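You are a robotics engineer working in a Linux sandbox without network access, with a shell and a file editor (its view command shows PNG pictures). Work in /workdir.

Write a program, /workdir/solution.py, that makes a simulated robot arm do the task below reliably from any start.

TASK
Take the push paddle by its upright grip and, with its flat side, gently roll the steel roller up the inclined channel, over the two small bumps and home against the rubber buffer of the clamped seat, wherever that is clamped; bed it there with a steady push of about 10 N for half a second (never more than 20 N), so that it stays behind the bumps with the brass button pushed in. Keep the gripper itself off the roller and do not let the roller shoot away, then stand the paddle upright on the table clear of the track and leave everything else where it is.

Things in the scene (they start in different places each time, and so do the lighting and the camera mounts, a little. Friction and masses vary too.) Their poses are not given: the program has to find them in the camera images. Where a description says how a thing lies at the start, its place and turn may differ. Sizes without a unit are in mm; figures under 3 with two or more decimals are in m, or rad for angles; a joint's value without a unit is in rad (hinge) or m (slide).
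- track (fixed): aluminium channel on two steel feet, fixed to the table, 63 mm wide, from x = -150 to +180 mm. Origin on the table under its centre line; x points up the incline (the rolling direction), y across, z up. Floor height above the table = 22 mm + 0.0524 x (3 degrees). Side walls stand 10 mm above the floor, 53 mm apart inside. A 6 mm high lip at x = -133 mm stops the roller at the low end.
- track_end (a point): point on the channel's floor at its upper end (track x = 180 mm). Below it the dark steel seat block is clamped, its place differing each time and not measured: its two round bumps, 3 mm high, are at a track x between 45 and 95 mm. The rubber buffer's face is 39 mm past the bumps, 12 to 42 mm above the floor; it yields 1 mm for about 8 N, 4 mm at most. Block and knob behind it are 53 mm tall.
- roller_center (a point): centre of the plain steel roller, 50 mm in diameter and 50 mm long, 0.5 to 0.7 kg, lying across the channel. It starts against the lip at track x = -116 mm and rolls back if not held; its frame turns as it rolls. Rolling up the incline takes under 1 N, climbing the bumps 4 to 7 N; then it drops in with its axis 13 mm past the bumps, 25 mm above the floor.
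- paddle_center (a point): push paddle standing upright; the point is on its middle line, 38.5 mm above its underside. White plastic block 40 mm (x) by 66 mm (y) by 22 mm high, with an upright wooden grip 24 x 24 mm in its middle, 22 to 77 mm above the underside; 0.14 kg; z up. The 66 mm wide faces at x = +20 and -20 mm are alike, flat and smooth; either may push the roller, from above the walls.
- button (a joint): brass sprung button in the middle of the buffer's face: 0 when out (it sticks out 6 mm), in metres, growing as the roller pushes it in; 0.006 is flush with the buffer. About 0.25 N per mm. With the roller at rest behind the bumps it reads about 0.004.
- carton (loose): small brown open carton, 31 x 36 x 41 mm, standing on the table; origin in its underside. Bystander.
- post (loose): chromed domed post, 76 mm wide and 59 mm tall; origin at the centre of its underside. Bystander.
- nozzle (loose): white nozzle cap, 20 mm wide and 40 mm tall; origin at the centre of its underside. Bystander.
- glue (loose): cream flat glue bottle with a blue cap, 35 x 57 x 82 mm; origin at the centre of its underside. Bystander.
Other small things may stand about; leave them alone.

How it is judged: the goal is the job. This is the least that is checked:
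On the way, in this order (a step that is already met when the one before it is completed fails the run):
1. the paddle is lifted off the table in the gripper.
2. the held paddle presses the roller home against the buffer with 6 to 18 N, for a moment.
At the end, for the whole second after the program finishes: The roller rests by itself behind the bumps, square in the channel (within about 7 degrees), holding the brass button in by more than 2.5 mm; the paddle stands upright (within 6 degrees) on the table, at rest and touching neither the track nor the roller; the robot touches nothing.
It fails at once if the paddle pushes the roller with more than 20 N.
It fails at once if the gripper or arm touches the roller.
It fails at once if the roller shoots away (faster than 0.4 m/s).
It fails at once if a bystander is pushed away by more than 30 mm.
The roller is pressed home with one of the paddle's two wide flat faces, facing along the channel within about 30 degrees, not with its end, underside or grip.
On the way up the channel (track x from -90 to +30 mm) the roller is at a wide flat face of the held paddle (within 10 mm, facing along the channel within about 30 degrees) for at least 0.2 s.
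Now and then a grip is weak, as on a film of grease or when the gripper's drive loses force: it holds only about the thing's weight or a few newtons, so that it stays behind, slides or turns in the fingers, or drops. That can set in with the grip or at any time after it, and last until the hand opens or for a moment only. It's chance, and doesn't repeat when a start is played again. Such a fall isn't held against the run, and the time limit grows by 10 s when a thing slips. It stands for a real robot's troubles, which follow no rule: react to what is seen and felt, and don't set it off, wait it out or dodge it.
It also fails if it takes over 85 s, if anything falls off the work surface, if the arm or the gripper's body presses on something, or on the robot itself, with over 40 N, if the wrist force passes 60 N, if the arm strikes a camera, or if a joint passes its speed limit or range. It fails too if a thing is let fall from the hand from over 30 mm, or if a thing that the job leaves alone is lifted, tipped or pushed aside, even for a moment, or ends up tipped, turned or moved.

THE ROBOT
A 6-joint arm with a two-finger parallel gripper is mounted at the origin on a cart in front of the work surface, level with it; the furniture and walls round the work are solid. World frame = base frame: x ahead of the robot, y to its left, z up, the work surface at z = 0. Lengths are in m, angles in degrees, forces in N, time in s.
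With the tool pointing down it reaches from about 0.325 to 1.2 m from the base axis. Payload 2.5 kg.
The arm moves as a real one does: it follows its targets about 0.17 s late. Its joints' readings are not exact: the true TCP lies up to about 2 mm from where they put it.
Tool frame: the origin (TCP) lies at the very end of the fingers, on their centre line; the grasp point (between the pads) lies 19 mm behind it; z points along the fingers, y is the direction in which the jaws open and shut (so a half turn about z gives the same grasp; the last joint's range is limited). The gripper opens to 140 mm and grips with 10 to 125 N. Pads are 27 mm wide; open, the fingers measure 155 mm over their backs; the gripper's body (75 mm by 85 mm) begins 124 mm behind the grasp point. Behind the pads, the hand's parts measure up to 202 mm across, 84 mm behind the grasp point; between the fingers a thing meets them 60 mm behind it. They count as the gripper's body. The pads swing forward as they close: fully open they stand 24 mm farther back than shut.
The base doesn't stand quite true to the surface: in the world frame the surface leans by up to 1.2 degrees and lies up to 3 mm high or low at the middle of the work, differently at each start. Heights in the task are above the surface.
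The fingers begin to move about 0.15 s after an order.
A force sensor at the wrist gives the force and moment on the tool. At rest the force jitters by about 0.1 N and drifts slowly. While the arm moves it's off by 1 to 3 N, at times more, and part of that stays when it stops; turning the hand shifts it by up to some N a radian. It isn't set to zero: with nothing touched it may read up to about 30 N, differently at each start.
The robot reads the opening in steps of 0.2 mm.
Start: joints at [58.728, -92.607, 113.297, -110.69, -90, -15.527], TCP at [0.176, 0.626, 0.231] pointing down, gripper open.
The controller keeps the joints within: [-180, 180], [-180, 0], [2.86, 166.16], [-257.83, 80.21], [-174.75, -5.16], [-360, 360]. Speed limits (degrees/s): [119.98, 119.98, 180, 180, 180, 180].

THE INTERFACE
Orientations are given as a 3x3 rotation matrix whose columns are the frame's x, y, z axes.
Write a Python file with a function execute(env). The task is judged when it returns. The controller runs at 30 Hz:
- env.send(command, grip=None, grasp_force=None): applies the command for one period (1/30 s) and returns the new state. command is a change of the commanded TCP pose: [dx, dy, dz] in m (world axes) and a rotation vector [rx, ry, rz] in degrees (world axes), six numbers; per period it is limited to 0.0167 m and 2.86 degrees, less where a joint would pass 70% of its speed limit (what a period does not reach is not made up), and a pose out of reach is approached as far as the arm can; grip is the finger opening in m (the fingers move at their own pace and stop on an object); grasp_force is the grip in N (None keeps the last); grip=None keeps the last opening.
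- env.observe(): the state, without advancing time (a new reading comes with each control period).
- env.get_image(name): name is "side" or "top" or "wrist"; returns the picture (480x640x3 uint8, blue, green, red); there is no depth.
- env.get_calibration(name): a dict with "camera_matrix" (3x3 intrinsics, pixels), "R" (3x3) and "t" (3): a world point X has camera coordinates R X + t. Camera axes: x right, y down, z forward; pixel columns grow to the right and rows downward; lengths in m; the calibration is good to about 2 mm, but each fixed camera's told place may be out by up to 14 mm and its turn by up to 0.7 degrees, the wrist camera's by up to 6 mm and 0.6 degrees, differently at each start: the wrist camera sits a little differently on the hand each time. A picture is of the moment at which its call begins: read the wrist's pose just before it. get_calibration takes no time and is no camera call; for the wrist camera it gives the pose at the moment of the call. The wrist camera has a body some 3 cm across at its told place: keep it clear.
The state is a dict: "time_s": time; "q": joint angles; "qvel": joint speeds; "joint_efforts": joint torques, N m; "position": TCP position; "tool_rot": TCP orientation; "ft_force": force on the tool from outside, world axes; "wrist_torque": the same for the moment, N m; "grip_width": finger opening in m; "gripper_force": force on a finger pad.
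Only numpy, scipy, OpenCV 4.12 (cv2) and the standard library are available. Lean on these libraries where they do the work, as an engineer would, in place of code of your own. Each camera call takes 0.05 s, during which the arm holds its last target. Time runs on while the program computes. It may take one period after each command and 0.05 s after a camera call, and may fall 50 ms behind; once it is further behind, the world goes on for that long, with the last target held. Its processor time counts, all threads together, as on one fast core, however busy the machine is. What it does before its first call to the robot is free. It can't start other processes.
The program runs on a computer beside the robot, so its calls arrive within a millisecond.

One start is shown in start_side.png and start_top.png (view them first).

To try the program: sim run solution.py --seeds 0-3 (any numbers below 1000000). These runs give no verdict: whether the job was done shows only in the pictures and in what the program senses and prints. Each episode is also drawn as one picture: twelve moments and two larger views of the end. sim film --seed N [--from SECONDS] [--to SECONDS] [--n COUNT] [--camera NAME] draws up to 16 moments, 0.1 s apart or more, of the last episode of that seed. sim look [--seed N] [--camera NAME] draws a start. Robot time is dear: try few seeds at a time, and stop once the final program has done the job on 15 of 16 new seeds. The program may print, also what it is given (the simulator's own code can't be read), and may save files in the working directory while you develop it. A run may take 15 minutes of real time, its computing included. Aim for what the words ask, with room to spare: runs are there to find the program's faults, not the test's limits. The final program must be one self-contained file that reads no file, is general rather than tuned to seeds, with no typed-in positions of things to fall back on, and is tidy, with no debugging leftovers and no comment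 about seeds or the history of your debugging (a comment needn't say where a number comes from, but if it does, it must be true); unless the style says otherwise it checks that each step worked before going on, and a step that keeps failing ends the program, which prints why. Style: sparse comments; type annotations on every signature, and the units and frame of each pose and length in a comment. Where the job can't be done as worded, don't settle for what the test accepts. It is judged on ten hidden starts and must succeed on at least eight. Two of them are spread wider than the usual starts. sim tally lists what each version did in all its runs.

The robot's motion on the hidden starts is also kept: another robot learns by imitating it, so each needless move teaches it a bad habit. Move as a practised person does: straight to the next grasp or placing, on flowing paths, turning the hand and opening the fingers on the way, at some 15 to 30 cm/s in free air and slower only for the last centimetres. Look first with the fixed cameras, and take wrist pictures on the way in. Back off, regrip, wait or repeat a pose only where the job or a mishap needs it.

View /workdir/start_side.png

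View /workdir/start_top.png

```bash
cd /workdir; ls -la; sim --help; nproc; python3 -V
```

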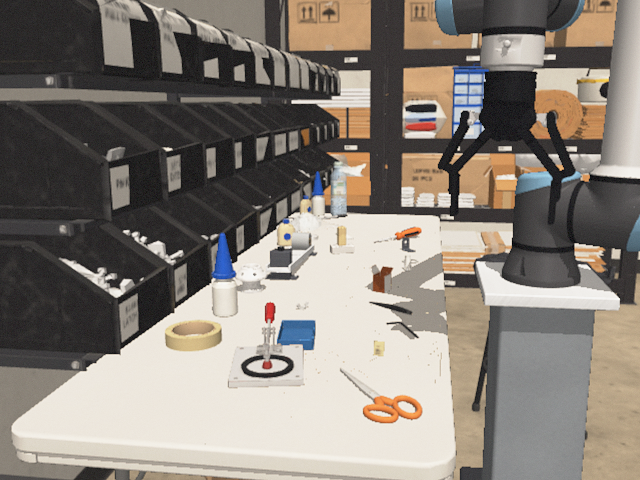

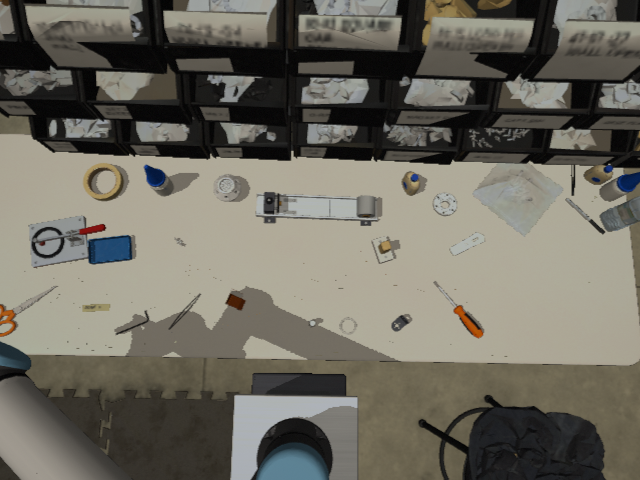

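```text
total 868
drwxr-xr-x  3 agent agent   4096 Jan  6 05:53 .
drwxr-xr-x 23 root  root    4096 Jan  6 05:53 ..
drwxr-xr-x  2 agent agent   4096 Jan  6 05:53 pics
-rw-r--r--  1 agent agent 506747 Jan  1  1970 start_side.png
-rw-r--r--  1 agent agent 367030 Jan  1  1970 start_top.png
usage: sim [-h] {run,look,film,tally} ...

positional arguments:
  {run,look,film,tally}

options:
  -h, --help            show this help message and exit
4
Python 3.13.15
```

```bash
cd /workdir; sim run --help; sim look --help; sim film --help; for s in 0 1 2 3 4 5; do sim look --seed $s; done; ls pics
```

```text
usage: sim run [-h] [--seeds SEEDS] [--film] program

positional arguments:
  program

options:
  -h, --help     show this help message and exit
  --seeds SEEDS
  --film
usage: sim look [-h] [--seed SEED] [--camera CAMERA]

options:
  -h, --help       show this help message and exit
  --seed SEED
  --camera CAMERA
usage: sim film [-h] [--seed SEED] [--from START] [--to STOP] [--n N]
                [--camera CAMERA]

options:
  -h, --help       show this help message and exit
  --seed SEED
  --from START
  --to STOP
  --n N
  --camera CAMERA
picture: /workdir/pics/look_1.png
picture: /workdir/pics/look_2.png
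picture: /workdir/pics/look_3.png
picture: /workdir/pics/look_4.png
picture: /workdir/pics/look_5.png
picture: /workdir/pics/look_6.png
look_1.png
look_2.png
look_3.png
look_4.png
look_5.png
look_6.png
```

```bash
cd /workdir; python3 -c "
import cv2
print(cv2.imread('pics/look_1.png').shape)"
cat > probe.py <<'E'
import numpy as np, cv2, pickle, time, os
def execute(env):
    s=env.observe(); print(s)
    d={'s':s}
    for n in ['top','side','wrist']:
        d[n]=(env.get_image(n),env.get_calibration(n)); print(n,d[n][1])
    os.makedirs('data',exist_ok=True)
    pickle.dump(d,open('data/p%d.pkl'%len(os.listdir('data')),'wb'))
E
sim run probe.py --seeds 0
```

View /workdir/pics/look_2.png

```text
(480, 640, 3)
seed 0: ran (1.45 s)
  peaks (forces smoothed over 0.04 s; joint_speed as a share of its limit): {'wrist_N': 0.03, 'joint_speed': 0.0}
  printed:
    {'time_s': 0.0, 'q': array([  58.72697921,  -92.60781629,  113.2989551 , -110.68926954,
            -90.00025562,  -15.53025662]), 'qvel': array([ 0.04570208, -0.02696767, -0.10931868, -0.02856297, -0.1097402 ,
           -0.00071892]), 'joint_efforts': array([ 7.48210138e-02, -4.08332554e+01, -4.45457569e+01, -4.26087769e+00,
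           -2.84298963e-02,  8.44295943e-03]), 'position': array([0.17638862, 0.62559793, 0.23119372]), 'tool_rot': array([[ 2.71318900e-01,  9.62489509e-01, -1.31230216e-05],
           [ 9.62489508e-01, -2.71318900e-01, -3.02007671e-05],
           [-3.26284453e-05, -4.43673171e-06, -9.99999999e-01]]), 'ft_force': array([  3.8981582 ,   7.57618475, -12.69546265]), 'wrist_torque': array([ 0.19503851, -0.23649786, -0.08041851]), 'gripper_force': 0.0, 'grip_width': 0.13991900000000002}
    top {'camera_matrix': array([[510.14070398,   0.        , 314.87715993],
           [  0.        , 510.14070398, 242.39461227],
           [  0.        ,   0.        ,   1.        ]]), 'R': array([[-0.0031197 , -0.99995209, -0.00927857],
           [-0.98087485,  0.00486568, -0.19457866],
           [ 0.19461449,  0.00849409, -0.98084303]]), 't': array([-0.01937604,  0.53985122,  1.27110495])}
    side {'camera_matrix': array([[646.43353413,   0.        , 336.15395777],
           [  0.        , 646.43353413, 237.990112  ],
           [  0.        ,   0.        ,   1.        ]]), 'R': array([[-0.98792671, -0.15459952, -0.00999037],
           [-0.02313201,  0.21096772, -0.97721929],
           [ 0.15318528, -0.96518993, -0.21199684]]), 't': array([0.5050238 , 0.06683485, 1.62849766])}
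    wrist {'camera_matrix': array([[428.0470471 ,   0.        , 319.25113169],
           [  0.        , 428.0470471 , 230.23772382],
           [  0.        ,   0.        ,   1.        ]]), 'R': array([[ 9.62634474e-01, -2.70804007e-01, -2.45198272e-04],
           [-2.63967475e-01, -9.38533866e-01,  2.22430562e-01],
           [-6.04652143e-02, -2.14054603e-01, -9.74948504e-01]]), 't': array([0.00865571, 0.60410673, 0.60386611])}
1 run
```

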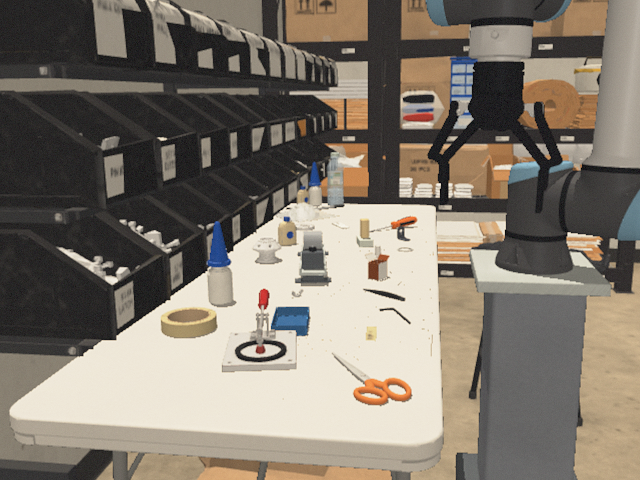

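```bash
cd /workdir; rm pics/*; for s in $(seq 0 23); do sim look --seed $s --camera top; done | tail -3; ls pics; python3 -c "
import cv2,glob,numpy as np,re
fs=sorted(glob.glob('pics/look*'),key=lambda f:int(re.findall(r'\d+',f)[0]))
ims=[cv2.imread(f) for f in fs]
for i,m in enumerate(ims): cv2.imwrite('data/top%d.png'%i,m)
ims=[cv2.resize(m[130:370,140:500],None,fx=1.5,fy=1.5,interpolation=cv2.INTER_CUBIC) for m in ims]
for k in range(2): cv2.imwrite('m%d.png'%k,np.vstack([np.hstack(ims[k*12+i*3:k*12+i*3+3]) for i in range(4)]))
"
```

View /workdir/m0.png

View /workdir/m1.png

```text
picture: /workdir/pics/look_28.png
picture: /workdir/pics/look_29.png
picture: /workdir/pics/look_30.png
look_10.png
look_11.png
look_12.png
look_13.png
look_14.png
look_15.png
look_16.png
look_17.png
look_18.png
look_19.png
look_20.png
look_21.png
look_22.png
look_23.png
look_24.png
look_25.png
look_26.png
look_27.png
look_28.png
look_29.png
look_30.png
look_7.png
look_8.png
look_9.png
```

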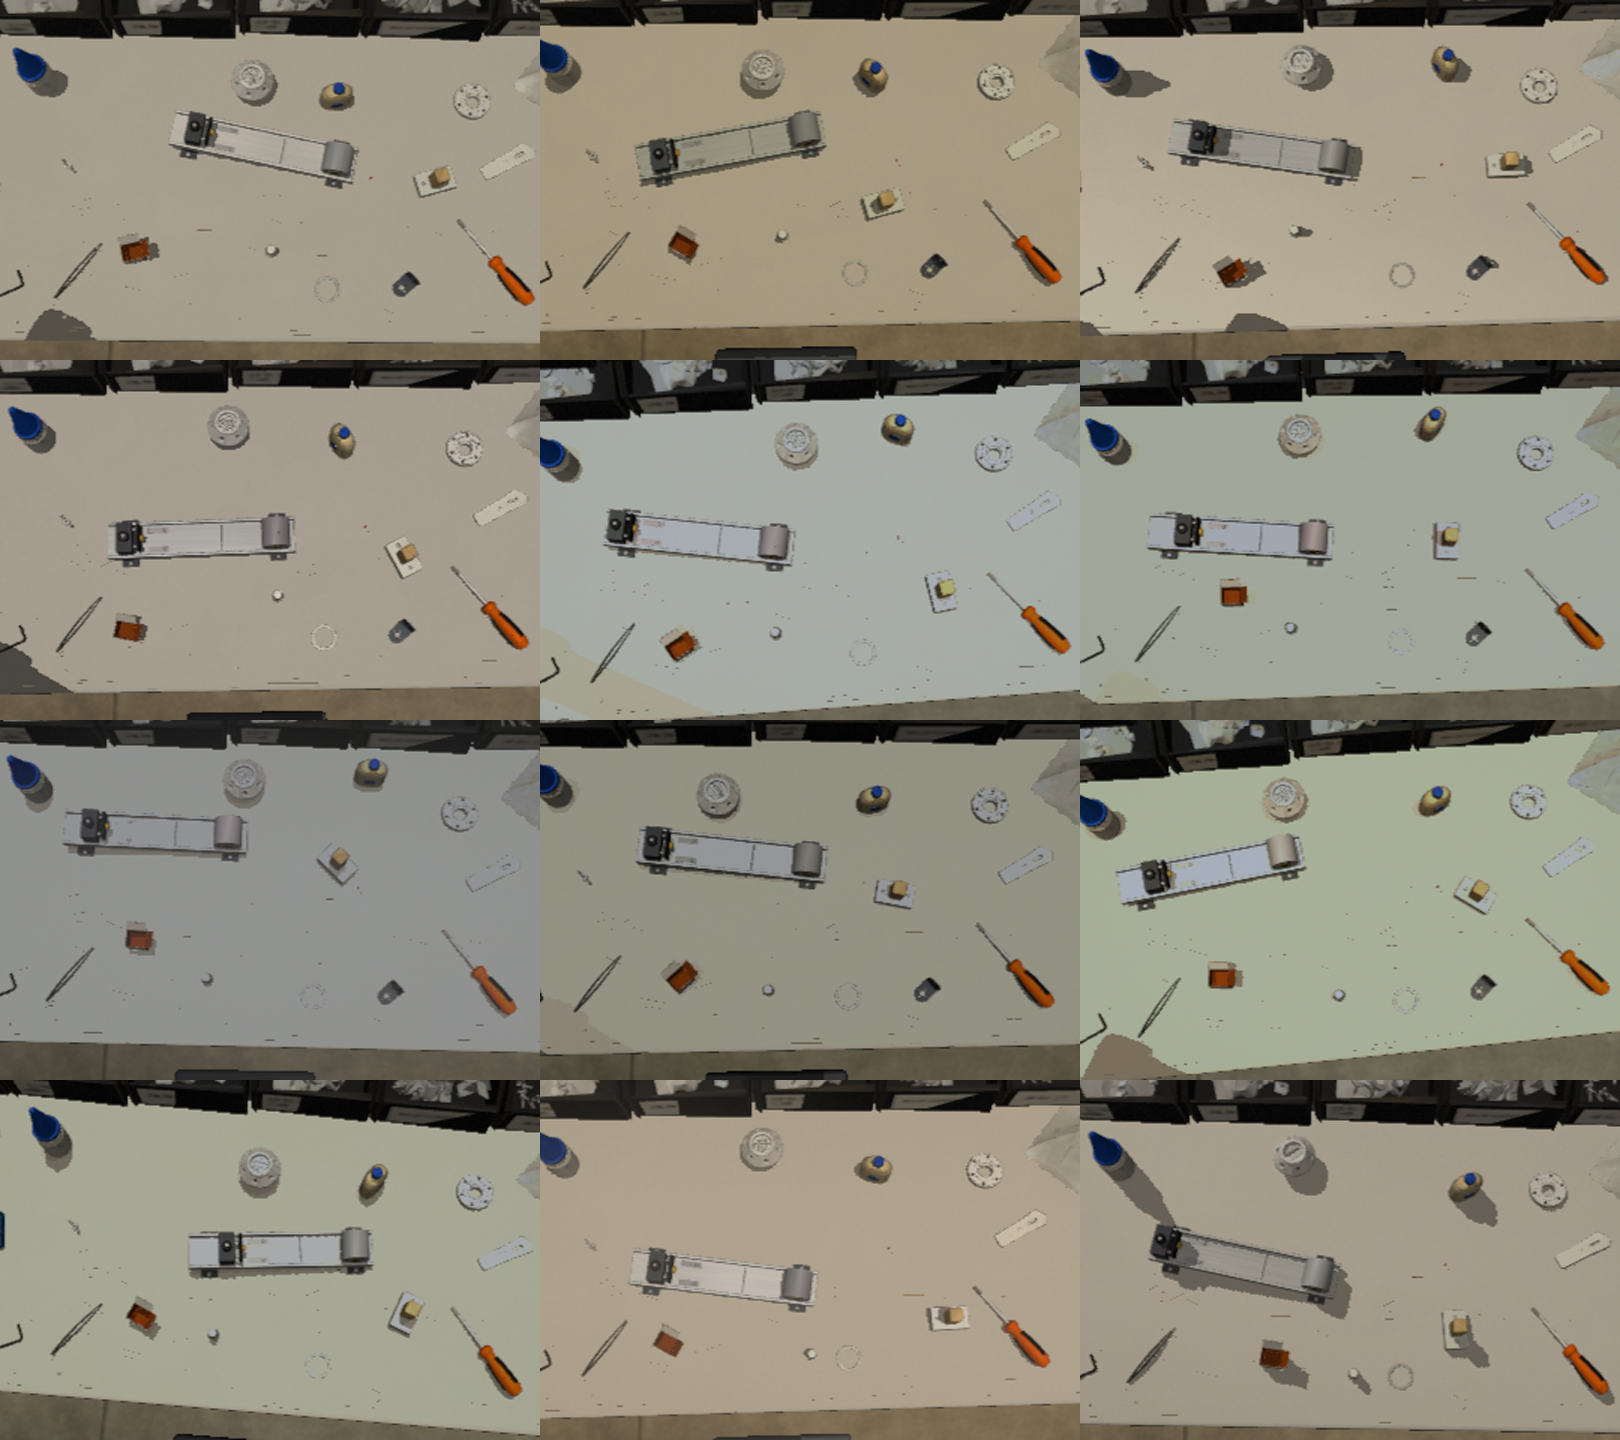

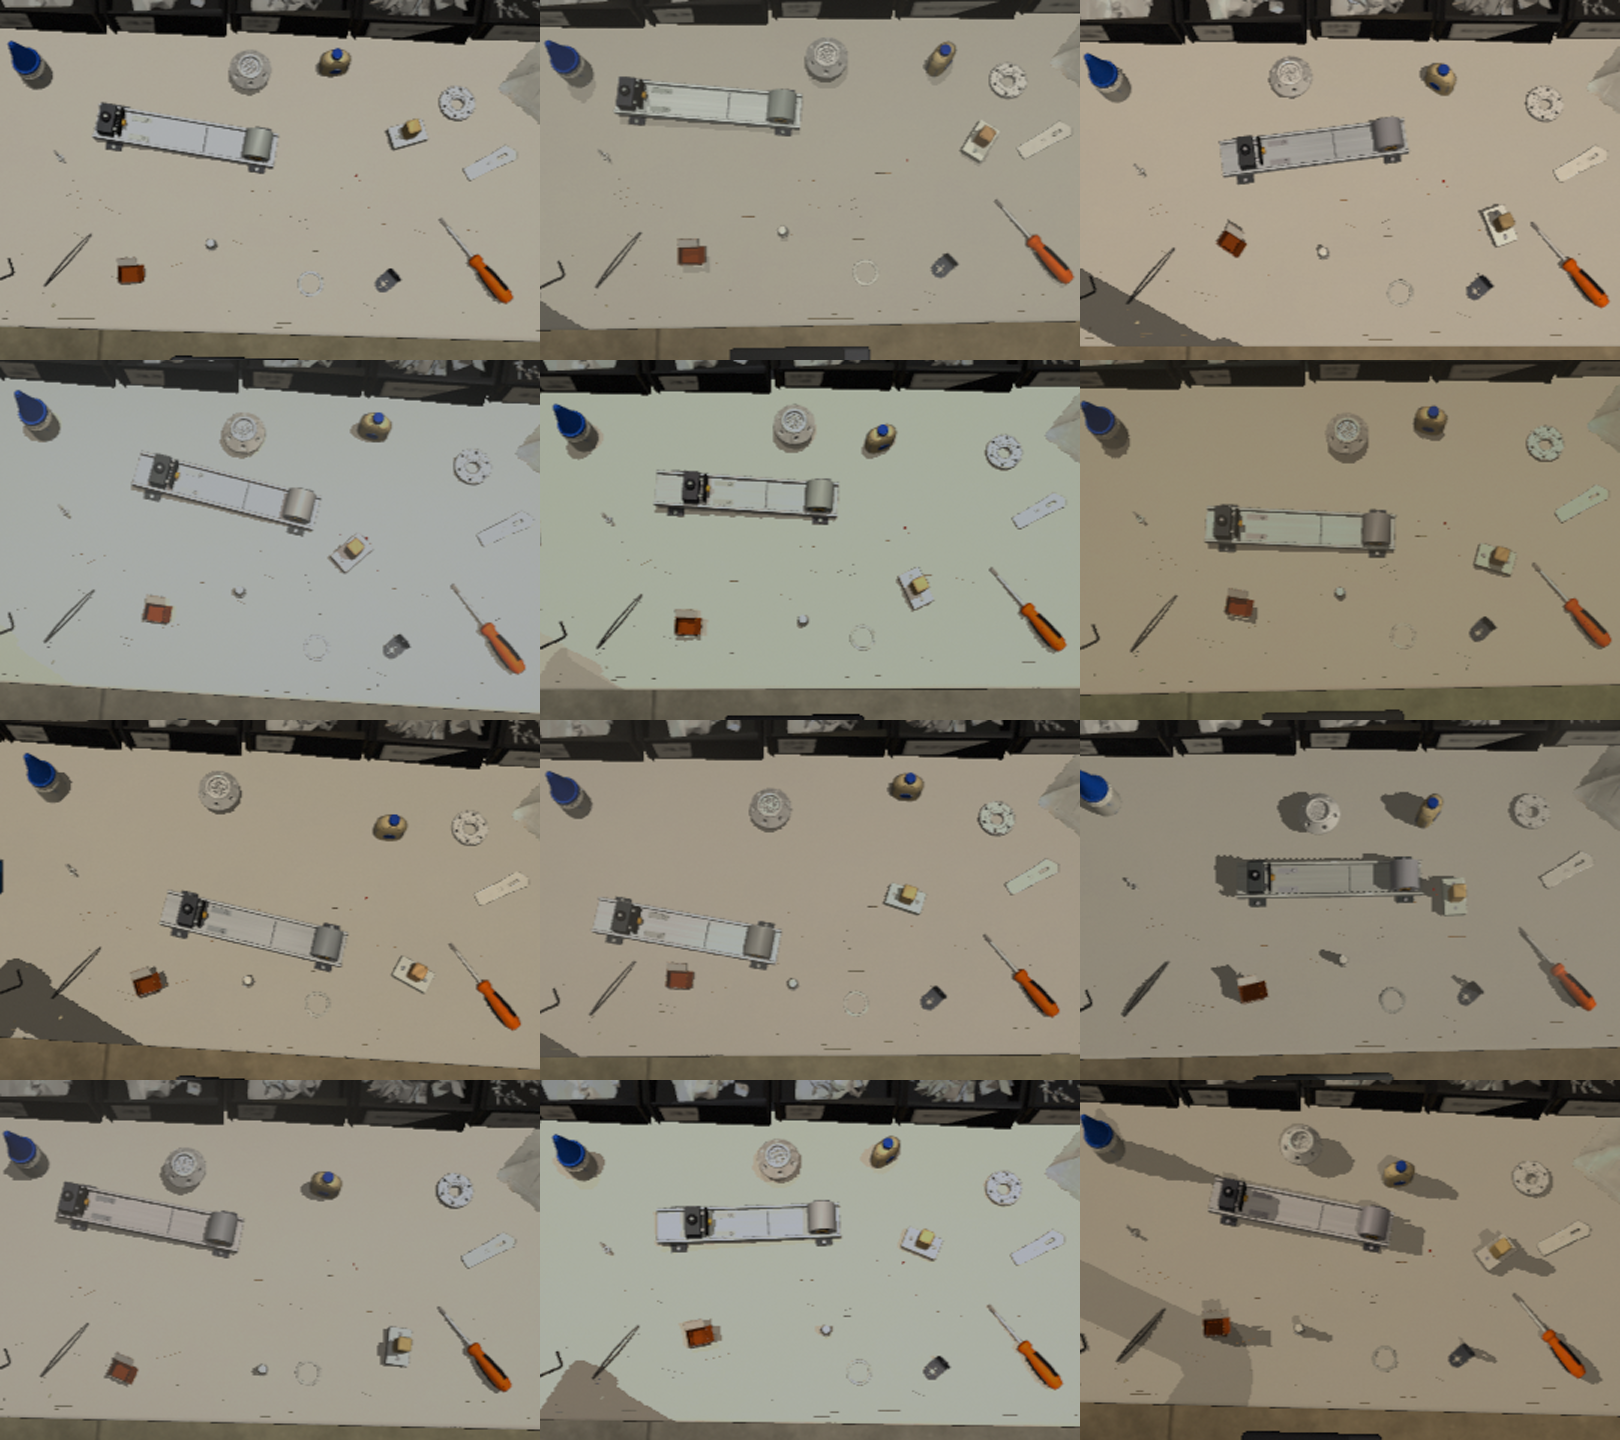

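```bash
cd /workdir; cat > bp.py <<'E'
import pickle,numpy as np,cv2
d=pickle.load(open('data/p0.pkl','rb'))
im,c=d['top']
def bp(u,v,z):
    r=c['R'].T@np.linalg.inv(c['camera_matrix'])@[u,v,1];o=-c['R'].T@c['t'];return o+r*(z-o[2])/r[2]
for n,(u,v,z) in dict(paddle=(441,176,.077),roller=(339,157,.06),seat=(198,128,.07),binedge=(270,36,0),tabfront=(270,340,0)).items(): print(n,bp(140+u/1.5,130+v/1.5,z))
print(-c['R'].T@c['t'], -d['side'][1]['R'].T@d['side'][1]['t'])
cv2.imwrite('a.png',np.hstack([d['wrist'][0],d['side'][0]]))
E
python3 bp.py
```

View /workdir/a.png

```text
paddle [ 0.52072244 -0.32393154  0.077     ]
roller [ 0.5580907 -0.1539185  0.06     ]
seat [0.60840737 0.08916143 0.07      ]
binedge [ 0.80226994 -0.03620987  0.        ]
tabfront [ 0.24893235 -0.03340233  0.        ]
[ 0.28209059 -0.03279873  1.35161818] [0.25101065 1.63578599 0.41559403]
```

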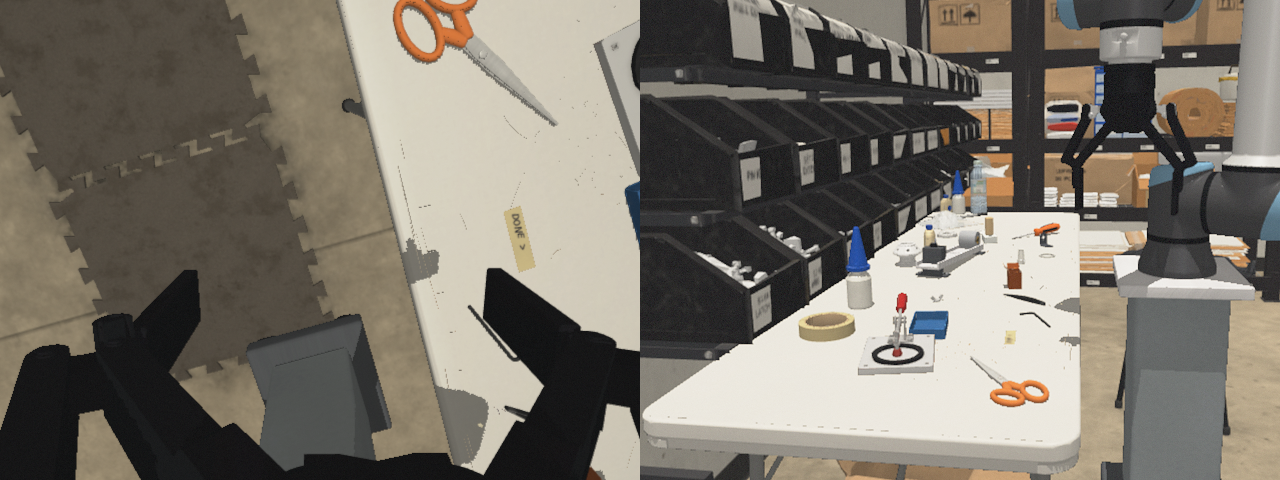

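```bash
cd /workdir; cat > probe2.py <<'E'
import numpy as np, cv2, pickle
from scipy.spatial.transform import Rotation as Ro
def execute(env):
    s=env.observe(); P=s['position'].copy(); R=s['tool_rot'].copy(); out=[]; log=[]
    def snap(n='wrist'):
        s=env.observe(); c=env.get_calibration(n); out.append((n,s,c,env.get_image(n)))
    def down(a):
        a=np.radians(a); return np.array([[np.cos(a),np.sin(a),0],[np.sin(a),-np.cos(a),0],[0,0,-1]])
    def go(p,a,T,g=None,every=0):
        nonlocal P,R
        n=int(T*30); p0=P.copy(); rv=Ro.from_matrix(down(a)@R.T).as_rotvec(degrees=True); u0=0
        for i in range(1,n+1):
            t=i/n; u=t*t*(3-2*t); s=env.send(np.r_[(np.array(p)-p0)*(u-u0),rv*(u-u0)],grip=g); u0=u; log.append((s,p0+(np.array(p)-p0)*u))
            if every and i%every==0: snap()
        P=np.array(p,float);R=down(a)
        for i in range(10): log.append((env.send(np.zeros(6)),P))
        snap()
    snap('top');snap('side')
    go([.56,0.05,.2],30,3,every=30)
    go([.55,-.12,.12],-12,1.5,every=22)
    go([.52,-.324,.12],-12,1.5,g=.07,every=22)
    go([.52,-.324,.12],-12,.7,g=.024)
    pickle.dump((out,log),open('data/fly.pkl','wb'))
E
sim run probe2.py --seeds 0; python3 -c "
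import pickle,cv2,numpy as np
o,l=pickle.load(open('data/fly.pkl','rb'))
print(len(o))
for n,s,c,im in o: print(n,s['time_s'],s['position'],s['grip_width'],s['ft_force'])
ims=[x[3] for x in o[3:]]
ims+= [ims[0]*0]*(12-len(ims))
cv2.imwrite('a.png',np.vstack([np.hstack(ims[i*3:i*3+3]) for i in range(4)]))
for s,p in l[::8]: print(round(s['time_s'],2),(s['position']*1e3).round(1),(p*1e3).round(1),s['ft_force'].round(1),s['grip_width'])
"
```

View /workdir/a.png

```text
seed 0: ran (9.98 s)
  peaks (forces smoothed over 0.04 s; joint_speed as a share of its limit): {'wrist_N': 1.98, 'joint_speed': 0.34}
seed 0 drawn, picture: /workdir/pics/film_2_0.png
1 run
13
top 0.0 [0.17638862 0.62559793 0.23119372] 0.13991900000000002 [  3.8981582    7.57618475 -12.69546265]
side 0.05 [0.17641164 0.62563912 0.23123986] 0.13991900000000002 [  3.88572543   7.56017894 -12.67337201]
wrist 1.1 [0.25052752 0.51548165 0.22543576] 0.13991900000000002 [  4.05765253   7.78456594 -13.02771235]
wrist 2.15 [0.43240407 0.24338399 0.21045343] 0.13991900000000002 [  4.08240092   7.85869298 -13.33398128]
wrist 3.2 [0.55580586 0.0564618  0.20040459] 0.13991900000000002 [  5.23176198   5.9069627  -12.68929738]
wrist 3.5833 [0.55994387 0.05011288 0.20003498] 0.13991900000000002 [  5.06695988   6.77156747 -12.70403073]
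wrist 4.3667 [ 0.5569598  -0.00567153  0.1738392 ] 0.13991900000000002 [  4.53415118   6.91762464 -13.18883842]
wrist 5.15 [ 0.55058466 -0.11063742  0.12436528] 0.13991900000000002 [  4.1288521    4.40012522 -13.96249949]
wrist 5.5667 [ 0.54999233 -0.11989246  0.12004639] 0.13991900000000002 [  5.49488882   5.20826469 -12.64790114]
wrist 6.35 [ 0.54043912 -0.18675998  0.12005863] 0.070074 [  5.03960833   5.2002691  -12.01737207]
wrist 7.1333 [ 0.52176305 -0.31280035  0.12001978] 0.070074 [  5.02201828   4.96363696 -11.9179279 ]
wrist 7.55 [ 0.52002393 -0.32388184  0.12002511] 0.070074 [  5.68668322   5.35304593 -12.71447917]
wrist 8.6333 [ 0.5200033  -0.32398868  0.12002421] 0.024045 [  5.72216164   5.36839265 -12.86287647]
0.13 [176.4 625.6 231.2] [176.5 625.4 231.2] [  3.8   7.5 -12.6] 0.13991900000000002
0.4 [179.7 620.8 231. ] [187.1 609.5 230.3] [  3.    8.2 -12.3] 0.13991900000000002
0.67 [196.4 595.9 229.6] [212.3 571.7 228.3] [  3.5   8.6 -12.2] 0.13991900000000002
0.93 [226.4 551.3 227.3] [248.7 517.  225.3] [  3.6   7.5 -14. ] 0.13991900000000002
1.25 [271.  484.6 223.7] [293.3 450.2 221.7] [  3.4   8.3 -12.6] 0.13991900000000002
1.52 [313.5 421.4 220.3] [342.7 376.1 217.7] [  5.    8.9 -13.1] 0.13991900000000002
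1.78 [363.6 346.7 216.2] [393.7 299.5 213.5] [  2.6   8.2 -13.4] 0.13991900000000002
2.05 [414.1 271.  212. ] [443.1 225.4 209.5] [  6.4   7.5 -12.4] 0.13991900000000002
2.37 [463.9 195.3 207.9] [487.6 158.6 205.9] [  3.9   7.7 -13. ] 0.13991900000000002
2.63 [503.  136.7 204.8] [524.1 103.9 202.9] [  5.1   6.4 -12.8] 0.13991900000000002
2.9 [534.9  88.3 202.1] [549.3  66.1 200.9] [  5.8   5.8 -12.3] 0.13991900000000002
3.17 [554.4  58.6 200.5] [559.9  50.2 200. ] [  5.1   6.2 -13.2] 0.13991900000000002
3.48 [559.8  50.3 200. ] [560.  50. 200.] [  5.1   6.9 -12.7] 0.13991900000000002
3.8 [560.   49.3 199.7] [559.7  44.2 197.3] [  5.3   7.1 -12.3] 0.13991900000000002
4.07 [559.2  34.1 192.6] [558.   15.6 183.8] [  5.4   6.7 -11.4] 0.13991900000000002
4.33 [ 5.573e+02 -5.000e-01  1.763e+02] [555.5 -26.5 164. ] [  5.    6.6 -12.5] 0.13991900000000002
4.65 [554.6 -45.3 155.2] [552.9 -70.8 143.1] [  6.2   6.1 -13. ] 0.13991900000000002
4.92 [552.2 -85.5 136.3] [ 550.8 -105.8  126.7] [  6.    5.3 -12.5] 0.13991900000000002
5.23 [ 550.3 -115.6  122. ] [ 550. -120.  120.] [  5.8   4.2 -13.1] 0.13991900000000002
5.5 [ 550.  -119.8  120.1] [ 550. -120.  120.] [  5.4   5.2 -12.8] 0.13991900000000002
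5.82 [ 549.8 -121.6  120. ] [ 548.5 -129.9  120. ] [  5.8   5.7 -13. ] 0.130072
6.08 [ 546.7 -143.2  120. ] [ 543.1 -166.9  120. ] [  5.7   6.5 -12.9] 0.070303
6.35 [ 540.4 -186.8  120.1] [ 535.5 -218.6  120. ] [  5.    5.2 -12. ] 0.070074
6.67 [ 532.5 -240.4  120. ] [ 527.8 -271.1  120. ] [  6.8   5.2 -12.8] 0.070074
6.93 [ 525.6 -287.8  120. ] [ 522.  -310.7  120. ] [  5.4   5.1 -12. ] 0.070074
7.25 [ 520.6 -320.3  120. ] [ 520. -324.  120.] [  5.3   5.  -13.2] 0.070074
7.52 [ 520.  -323.8  120. ] [ 520. -324.  120.] [  5.7   5.2 -12.8] 0.070074
7.83 [ 520.  -324.   120.1] [ 520. -324.  120.] [  5.6   5.4 -12.8] 0.051754
8.1 [ 520. -324.  120.] [ 520. -324.  120.] [  5.8   5.5 -12.7] 0.024045
8.37 [ 520. -324.  120.] [ 520. -324.  120.] [  5.7   5.4 -12.8] 0.024045
8.63 [ 520. -324.  120.] [ 520. -324.  120.] [  5.7   5.4 -12.9] 0.024045
```

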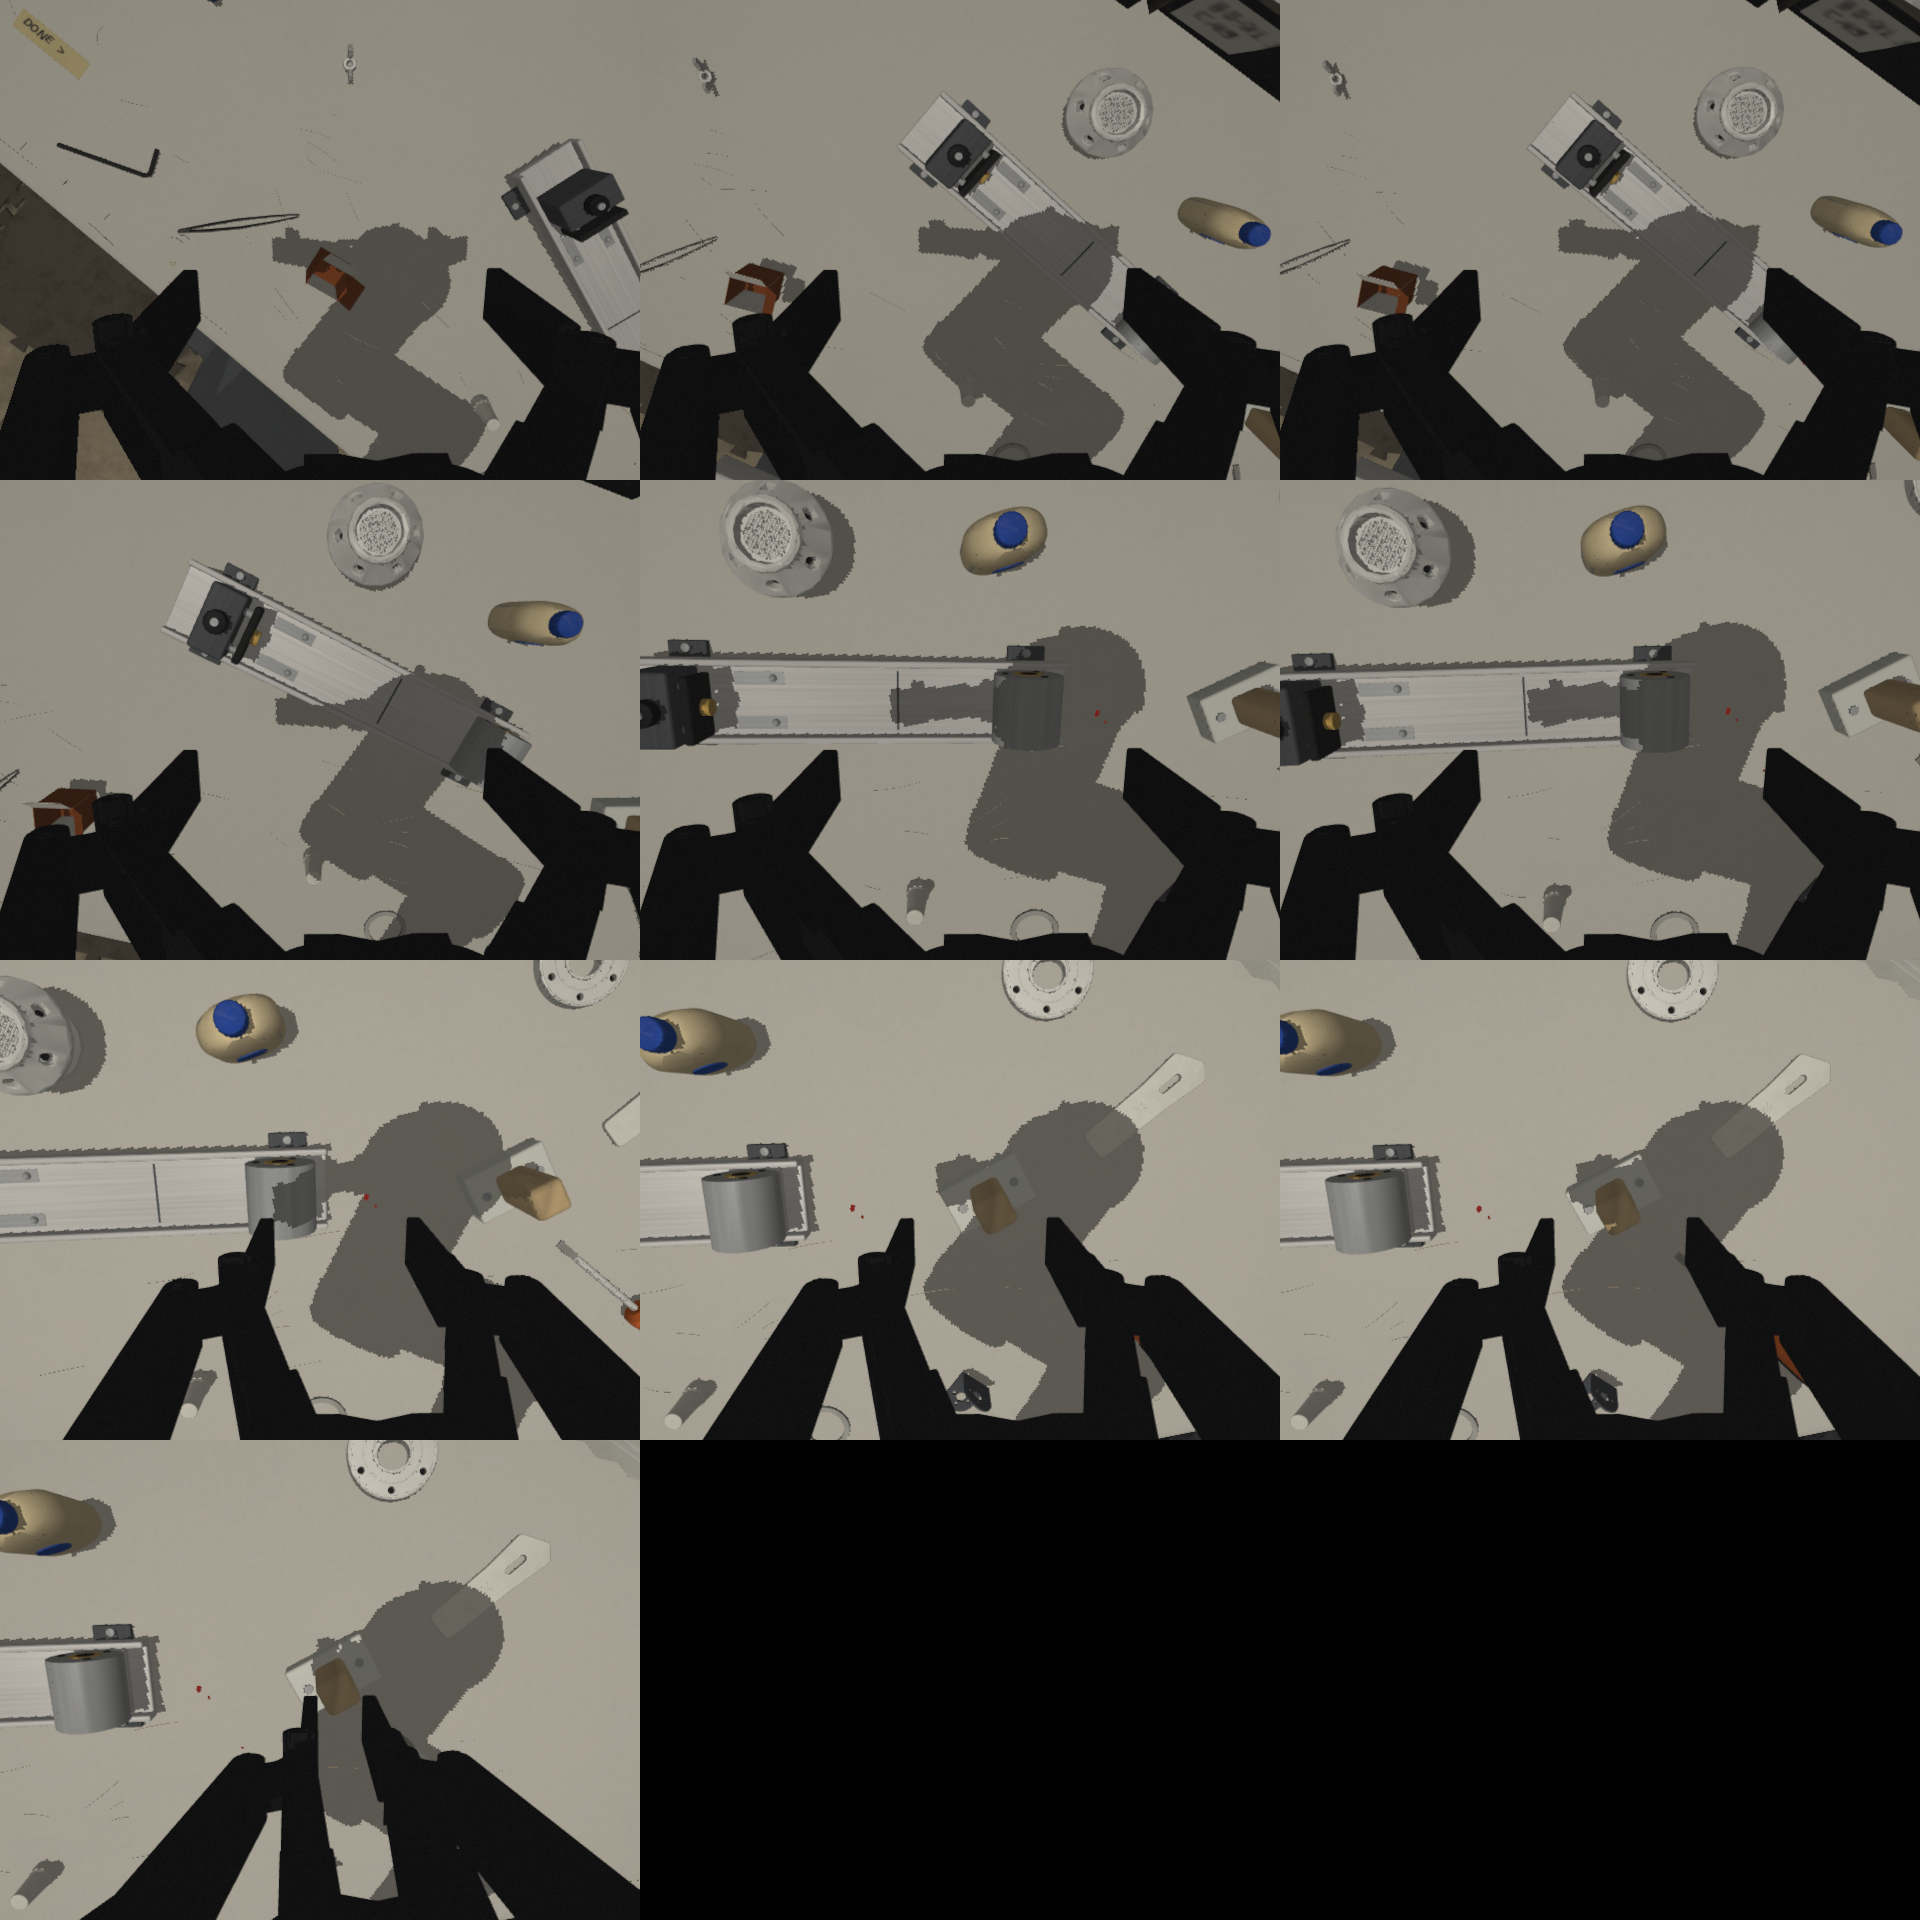

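```bash
cd /workdir; python3 -c "
import pickle,cv2,numpy as np
o,l=pickle.load(open('data/fly.pkl','rb'))
def z(i,x,y,w,h,f): return cv2.convertScaleAbs(cv2.resize(o[i][3][y:y+h,x:x+w],None,fx=f,fy=f,interpolation=cv2.INTER_CUBIC),alpha=1.3)
cv2.imwrite('a.png',np.vstack([np.hstack([z(6,150,60,200,150,4),z(8,0,150,200,150,4)]),np.hstack([z(9,200,130,200,150,4),z(9,440,140,200,150,4)]),np.hstack([z(11,20,150,200,150,4),z(0,240,190,200,150,4)])]))
"
```

View /workdir/a.png

View /workdir/pics/film_2_0.png

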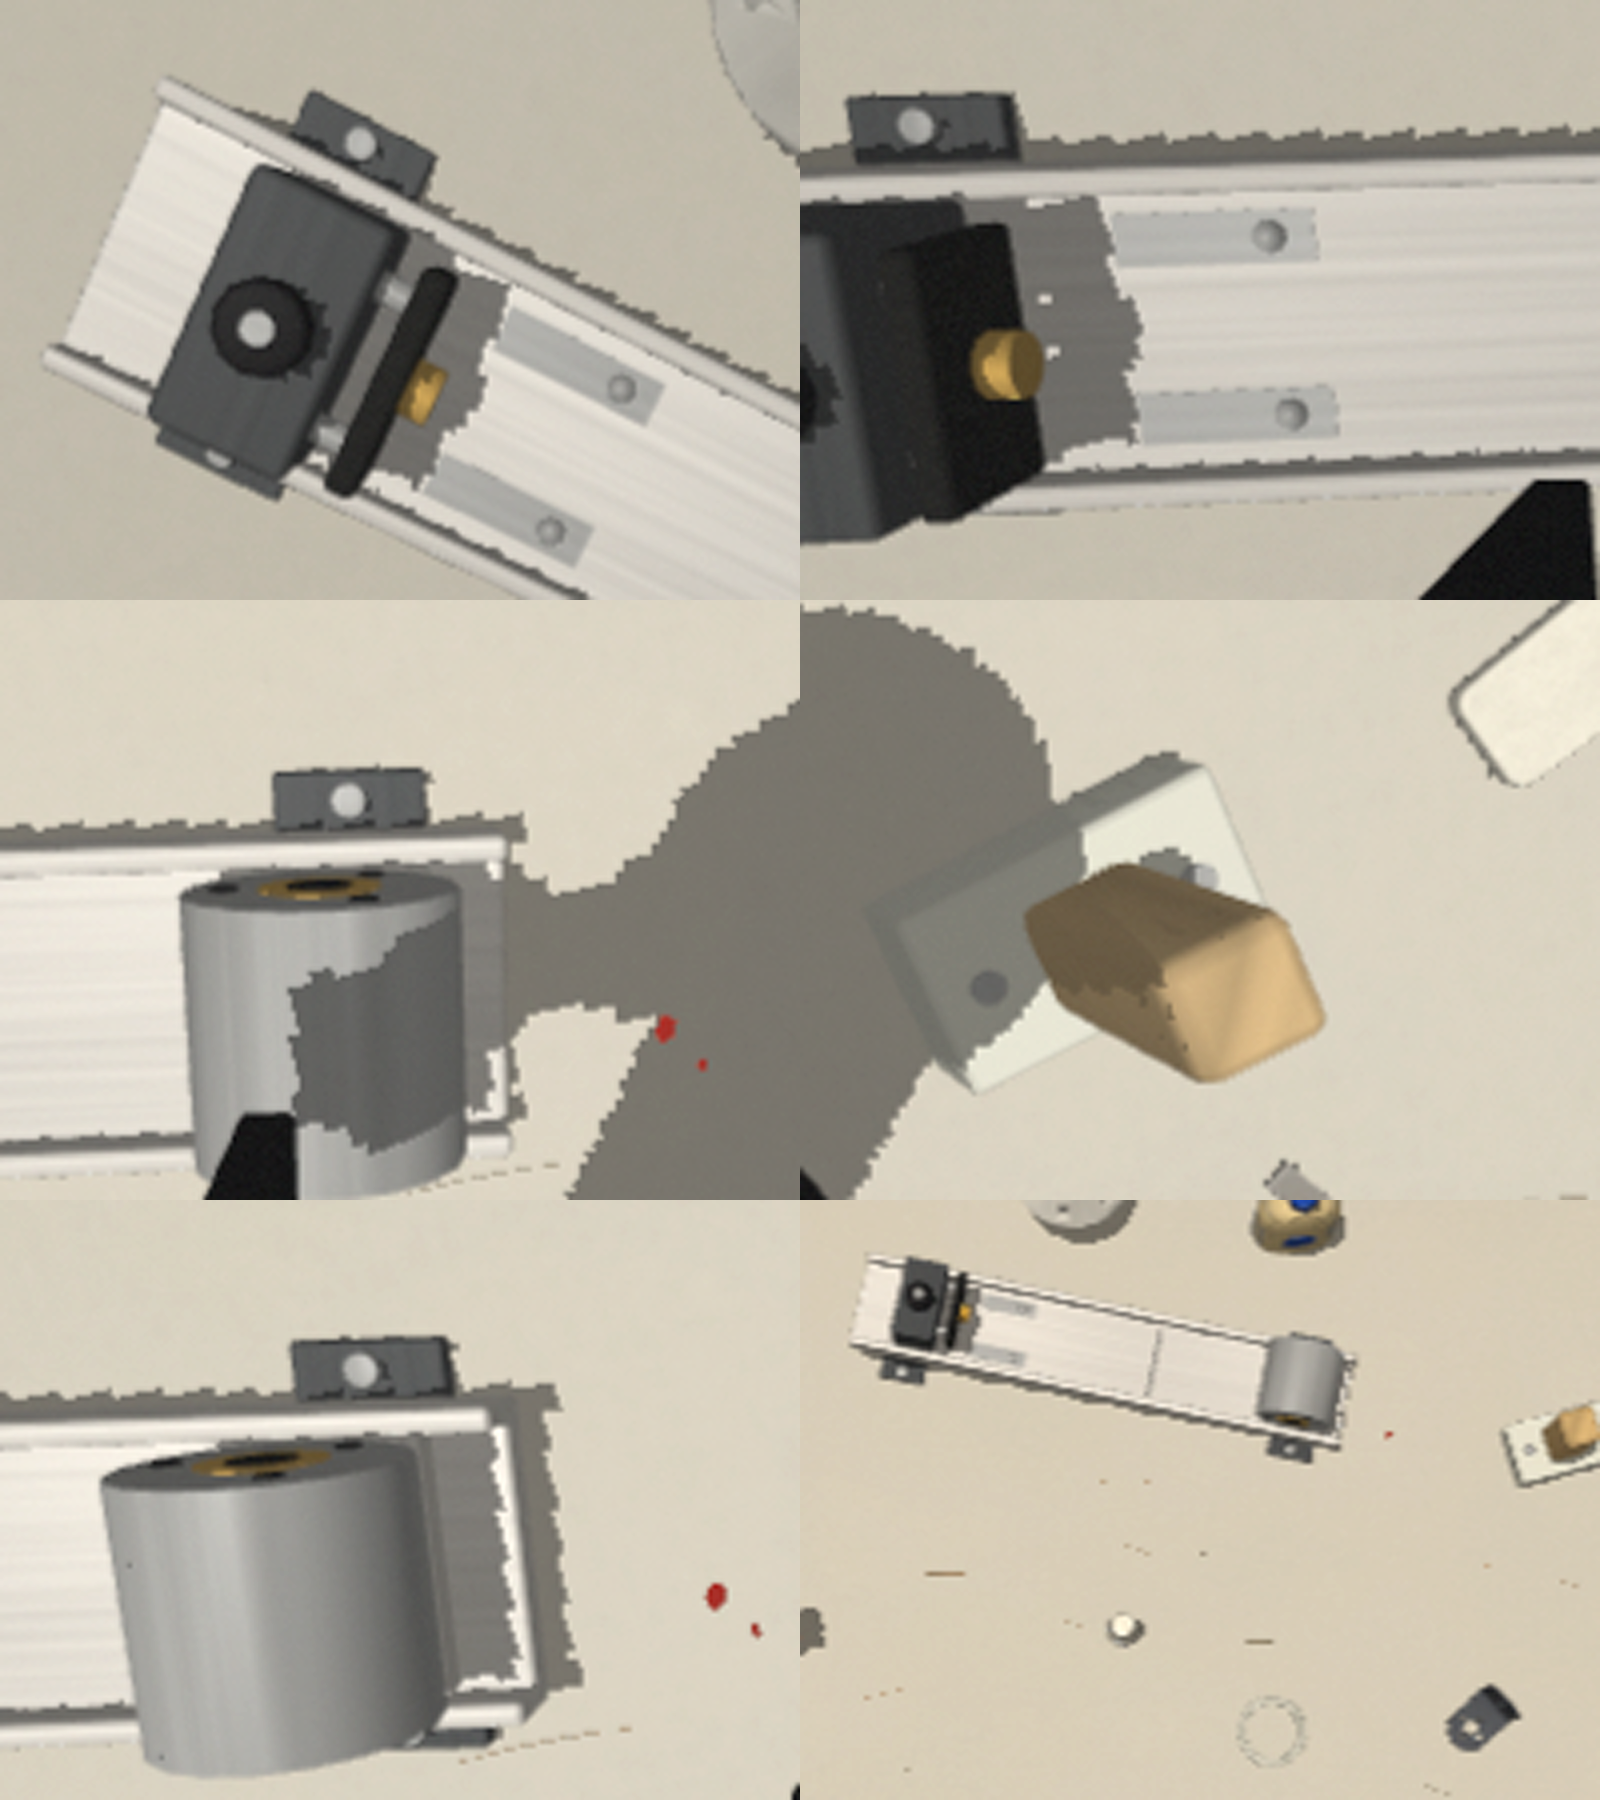

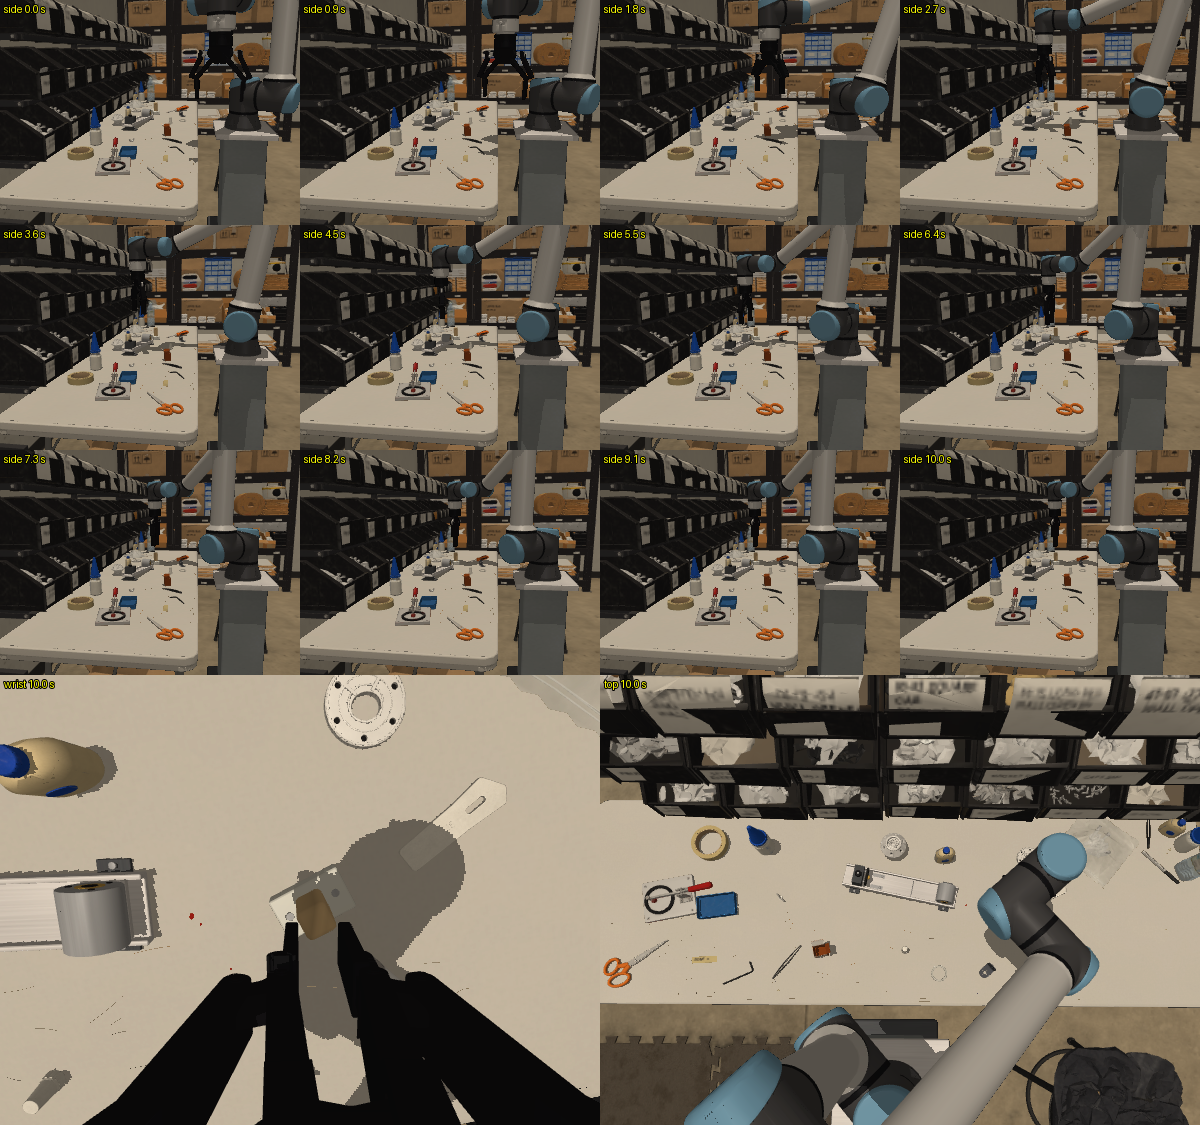

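```bash
cd /workdir; cat > meas.py <<'E'
import pickle,cv2,numpy as np
o,l=pickle.load(open('data/fly.pkl','rb'))
off={6:(150,60,0,0),8:(0,150,800,0),9:(200,130,0,600),11:(20,150,0,1200)}
def ray(i,u,v,z=True):
    if z:
        x,y,a,b=off[i];u=x+(u-a+.5)/4-.5;v=y+(v-b+.5)/4-.5
    c=o[i][2];r=c['R'].T@np.linalg.inv(c['camera_matrix'])@[u,v,1];return -c['R'].T@c['t'],r/np.linalg.norm(r)
def tri(*rs):
    A=sum(np.eye(3)-np.outer(r,r) for _,r in rs);b=sum((np.eye(3)-np.outer(r,r))@p for p,r in rs);return np.linalg.solve(A,b)
P=dict(boltU=tri(ray(6,360,143),ray(8,915,125)),boltL=tri(ray(9,348,800),ray(11,360,1370)),bump1=tri(ray(6,622,388),ray(8,1269,236)),bump2=tri(ray(6,550,531),ray(8,1291,414)),
 wallend=tri(ray(9,508,848),ray(11,487,1418)),wallend2=tri(ray(9,511,1142),ray(11,521,1712)),fU=tri(ray(6,313,91),ray(8,847,97)),fL=tri(ray(9,274,773),ray(11,291,1341)))
for k,v in P.items():print(k,(v*1e3).round(1))
ex=P['boltU']-P['boltL'];ex[2]=0;ex/=np.linalg.norm(ex);ey=np.cross([0,0,1],ex)
O=(P['wallend']+P['wallend2'])/2+.15*ex;O[2]=0
print(O,np.degrees(np.arctan2(ex[1],ex[0])))
for k,v in P.items():print(k,(np.array([ex,ey,[0,0,1]])@(v-O)*1e3).round(1))
E
python3 meas.py
```

```bash
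cd /workdir; for s in $(seq 24 79); do f=$(sim look --seed $s --camera top | awk '{print $2}'); mv $f data/top$s.png; done; ls data | wc -l; sim tally
```

```text
boltU [634.8  96.7  18.8]
boltL [ 583.8 -160.9   10.8]
bump1 [602.   29.3  35.4]
bump2 [568.9  35.8  35.3]
wallend [ 570.6 -189.6   27.1]
wallend2 [ 513.9 -178.4   26. ]
fU [642.5 109.3  16.1]
fL [ 591.8 -147.6    7.4]
[ 0.57141071 -0.03685002  0.        ] 78.79953013248827
boltU [143.4 -36.3  18.8]
boltL [-119.3  -36.3   10.8]
bump1 [ 70.8 -17.1  35.4]
bump2 [70.8 16.6 35.3]
wallend [-150.   -28.9   27.1]
wallend2 [-150.    28.9   26. ]
fU [157.2 -41.3  16.1]
fL [-104.7  -41.5    7.4]
```

```text
82
version 1, probe.py: 1 runs, on seeds 0; peak wrist force 0 N, highest fall 0 mm, largest shift of a thing to be left alone 0 mm
version 2, probe2.py: 1 runs, on seeds 0; peak wrist force 2 N, highest fall 0 mm, largest shift of a thing to be left alone 0 mm
The program as it stands hasn't run.
```

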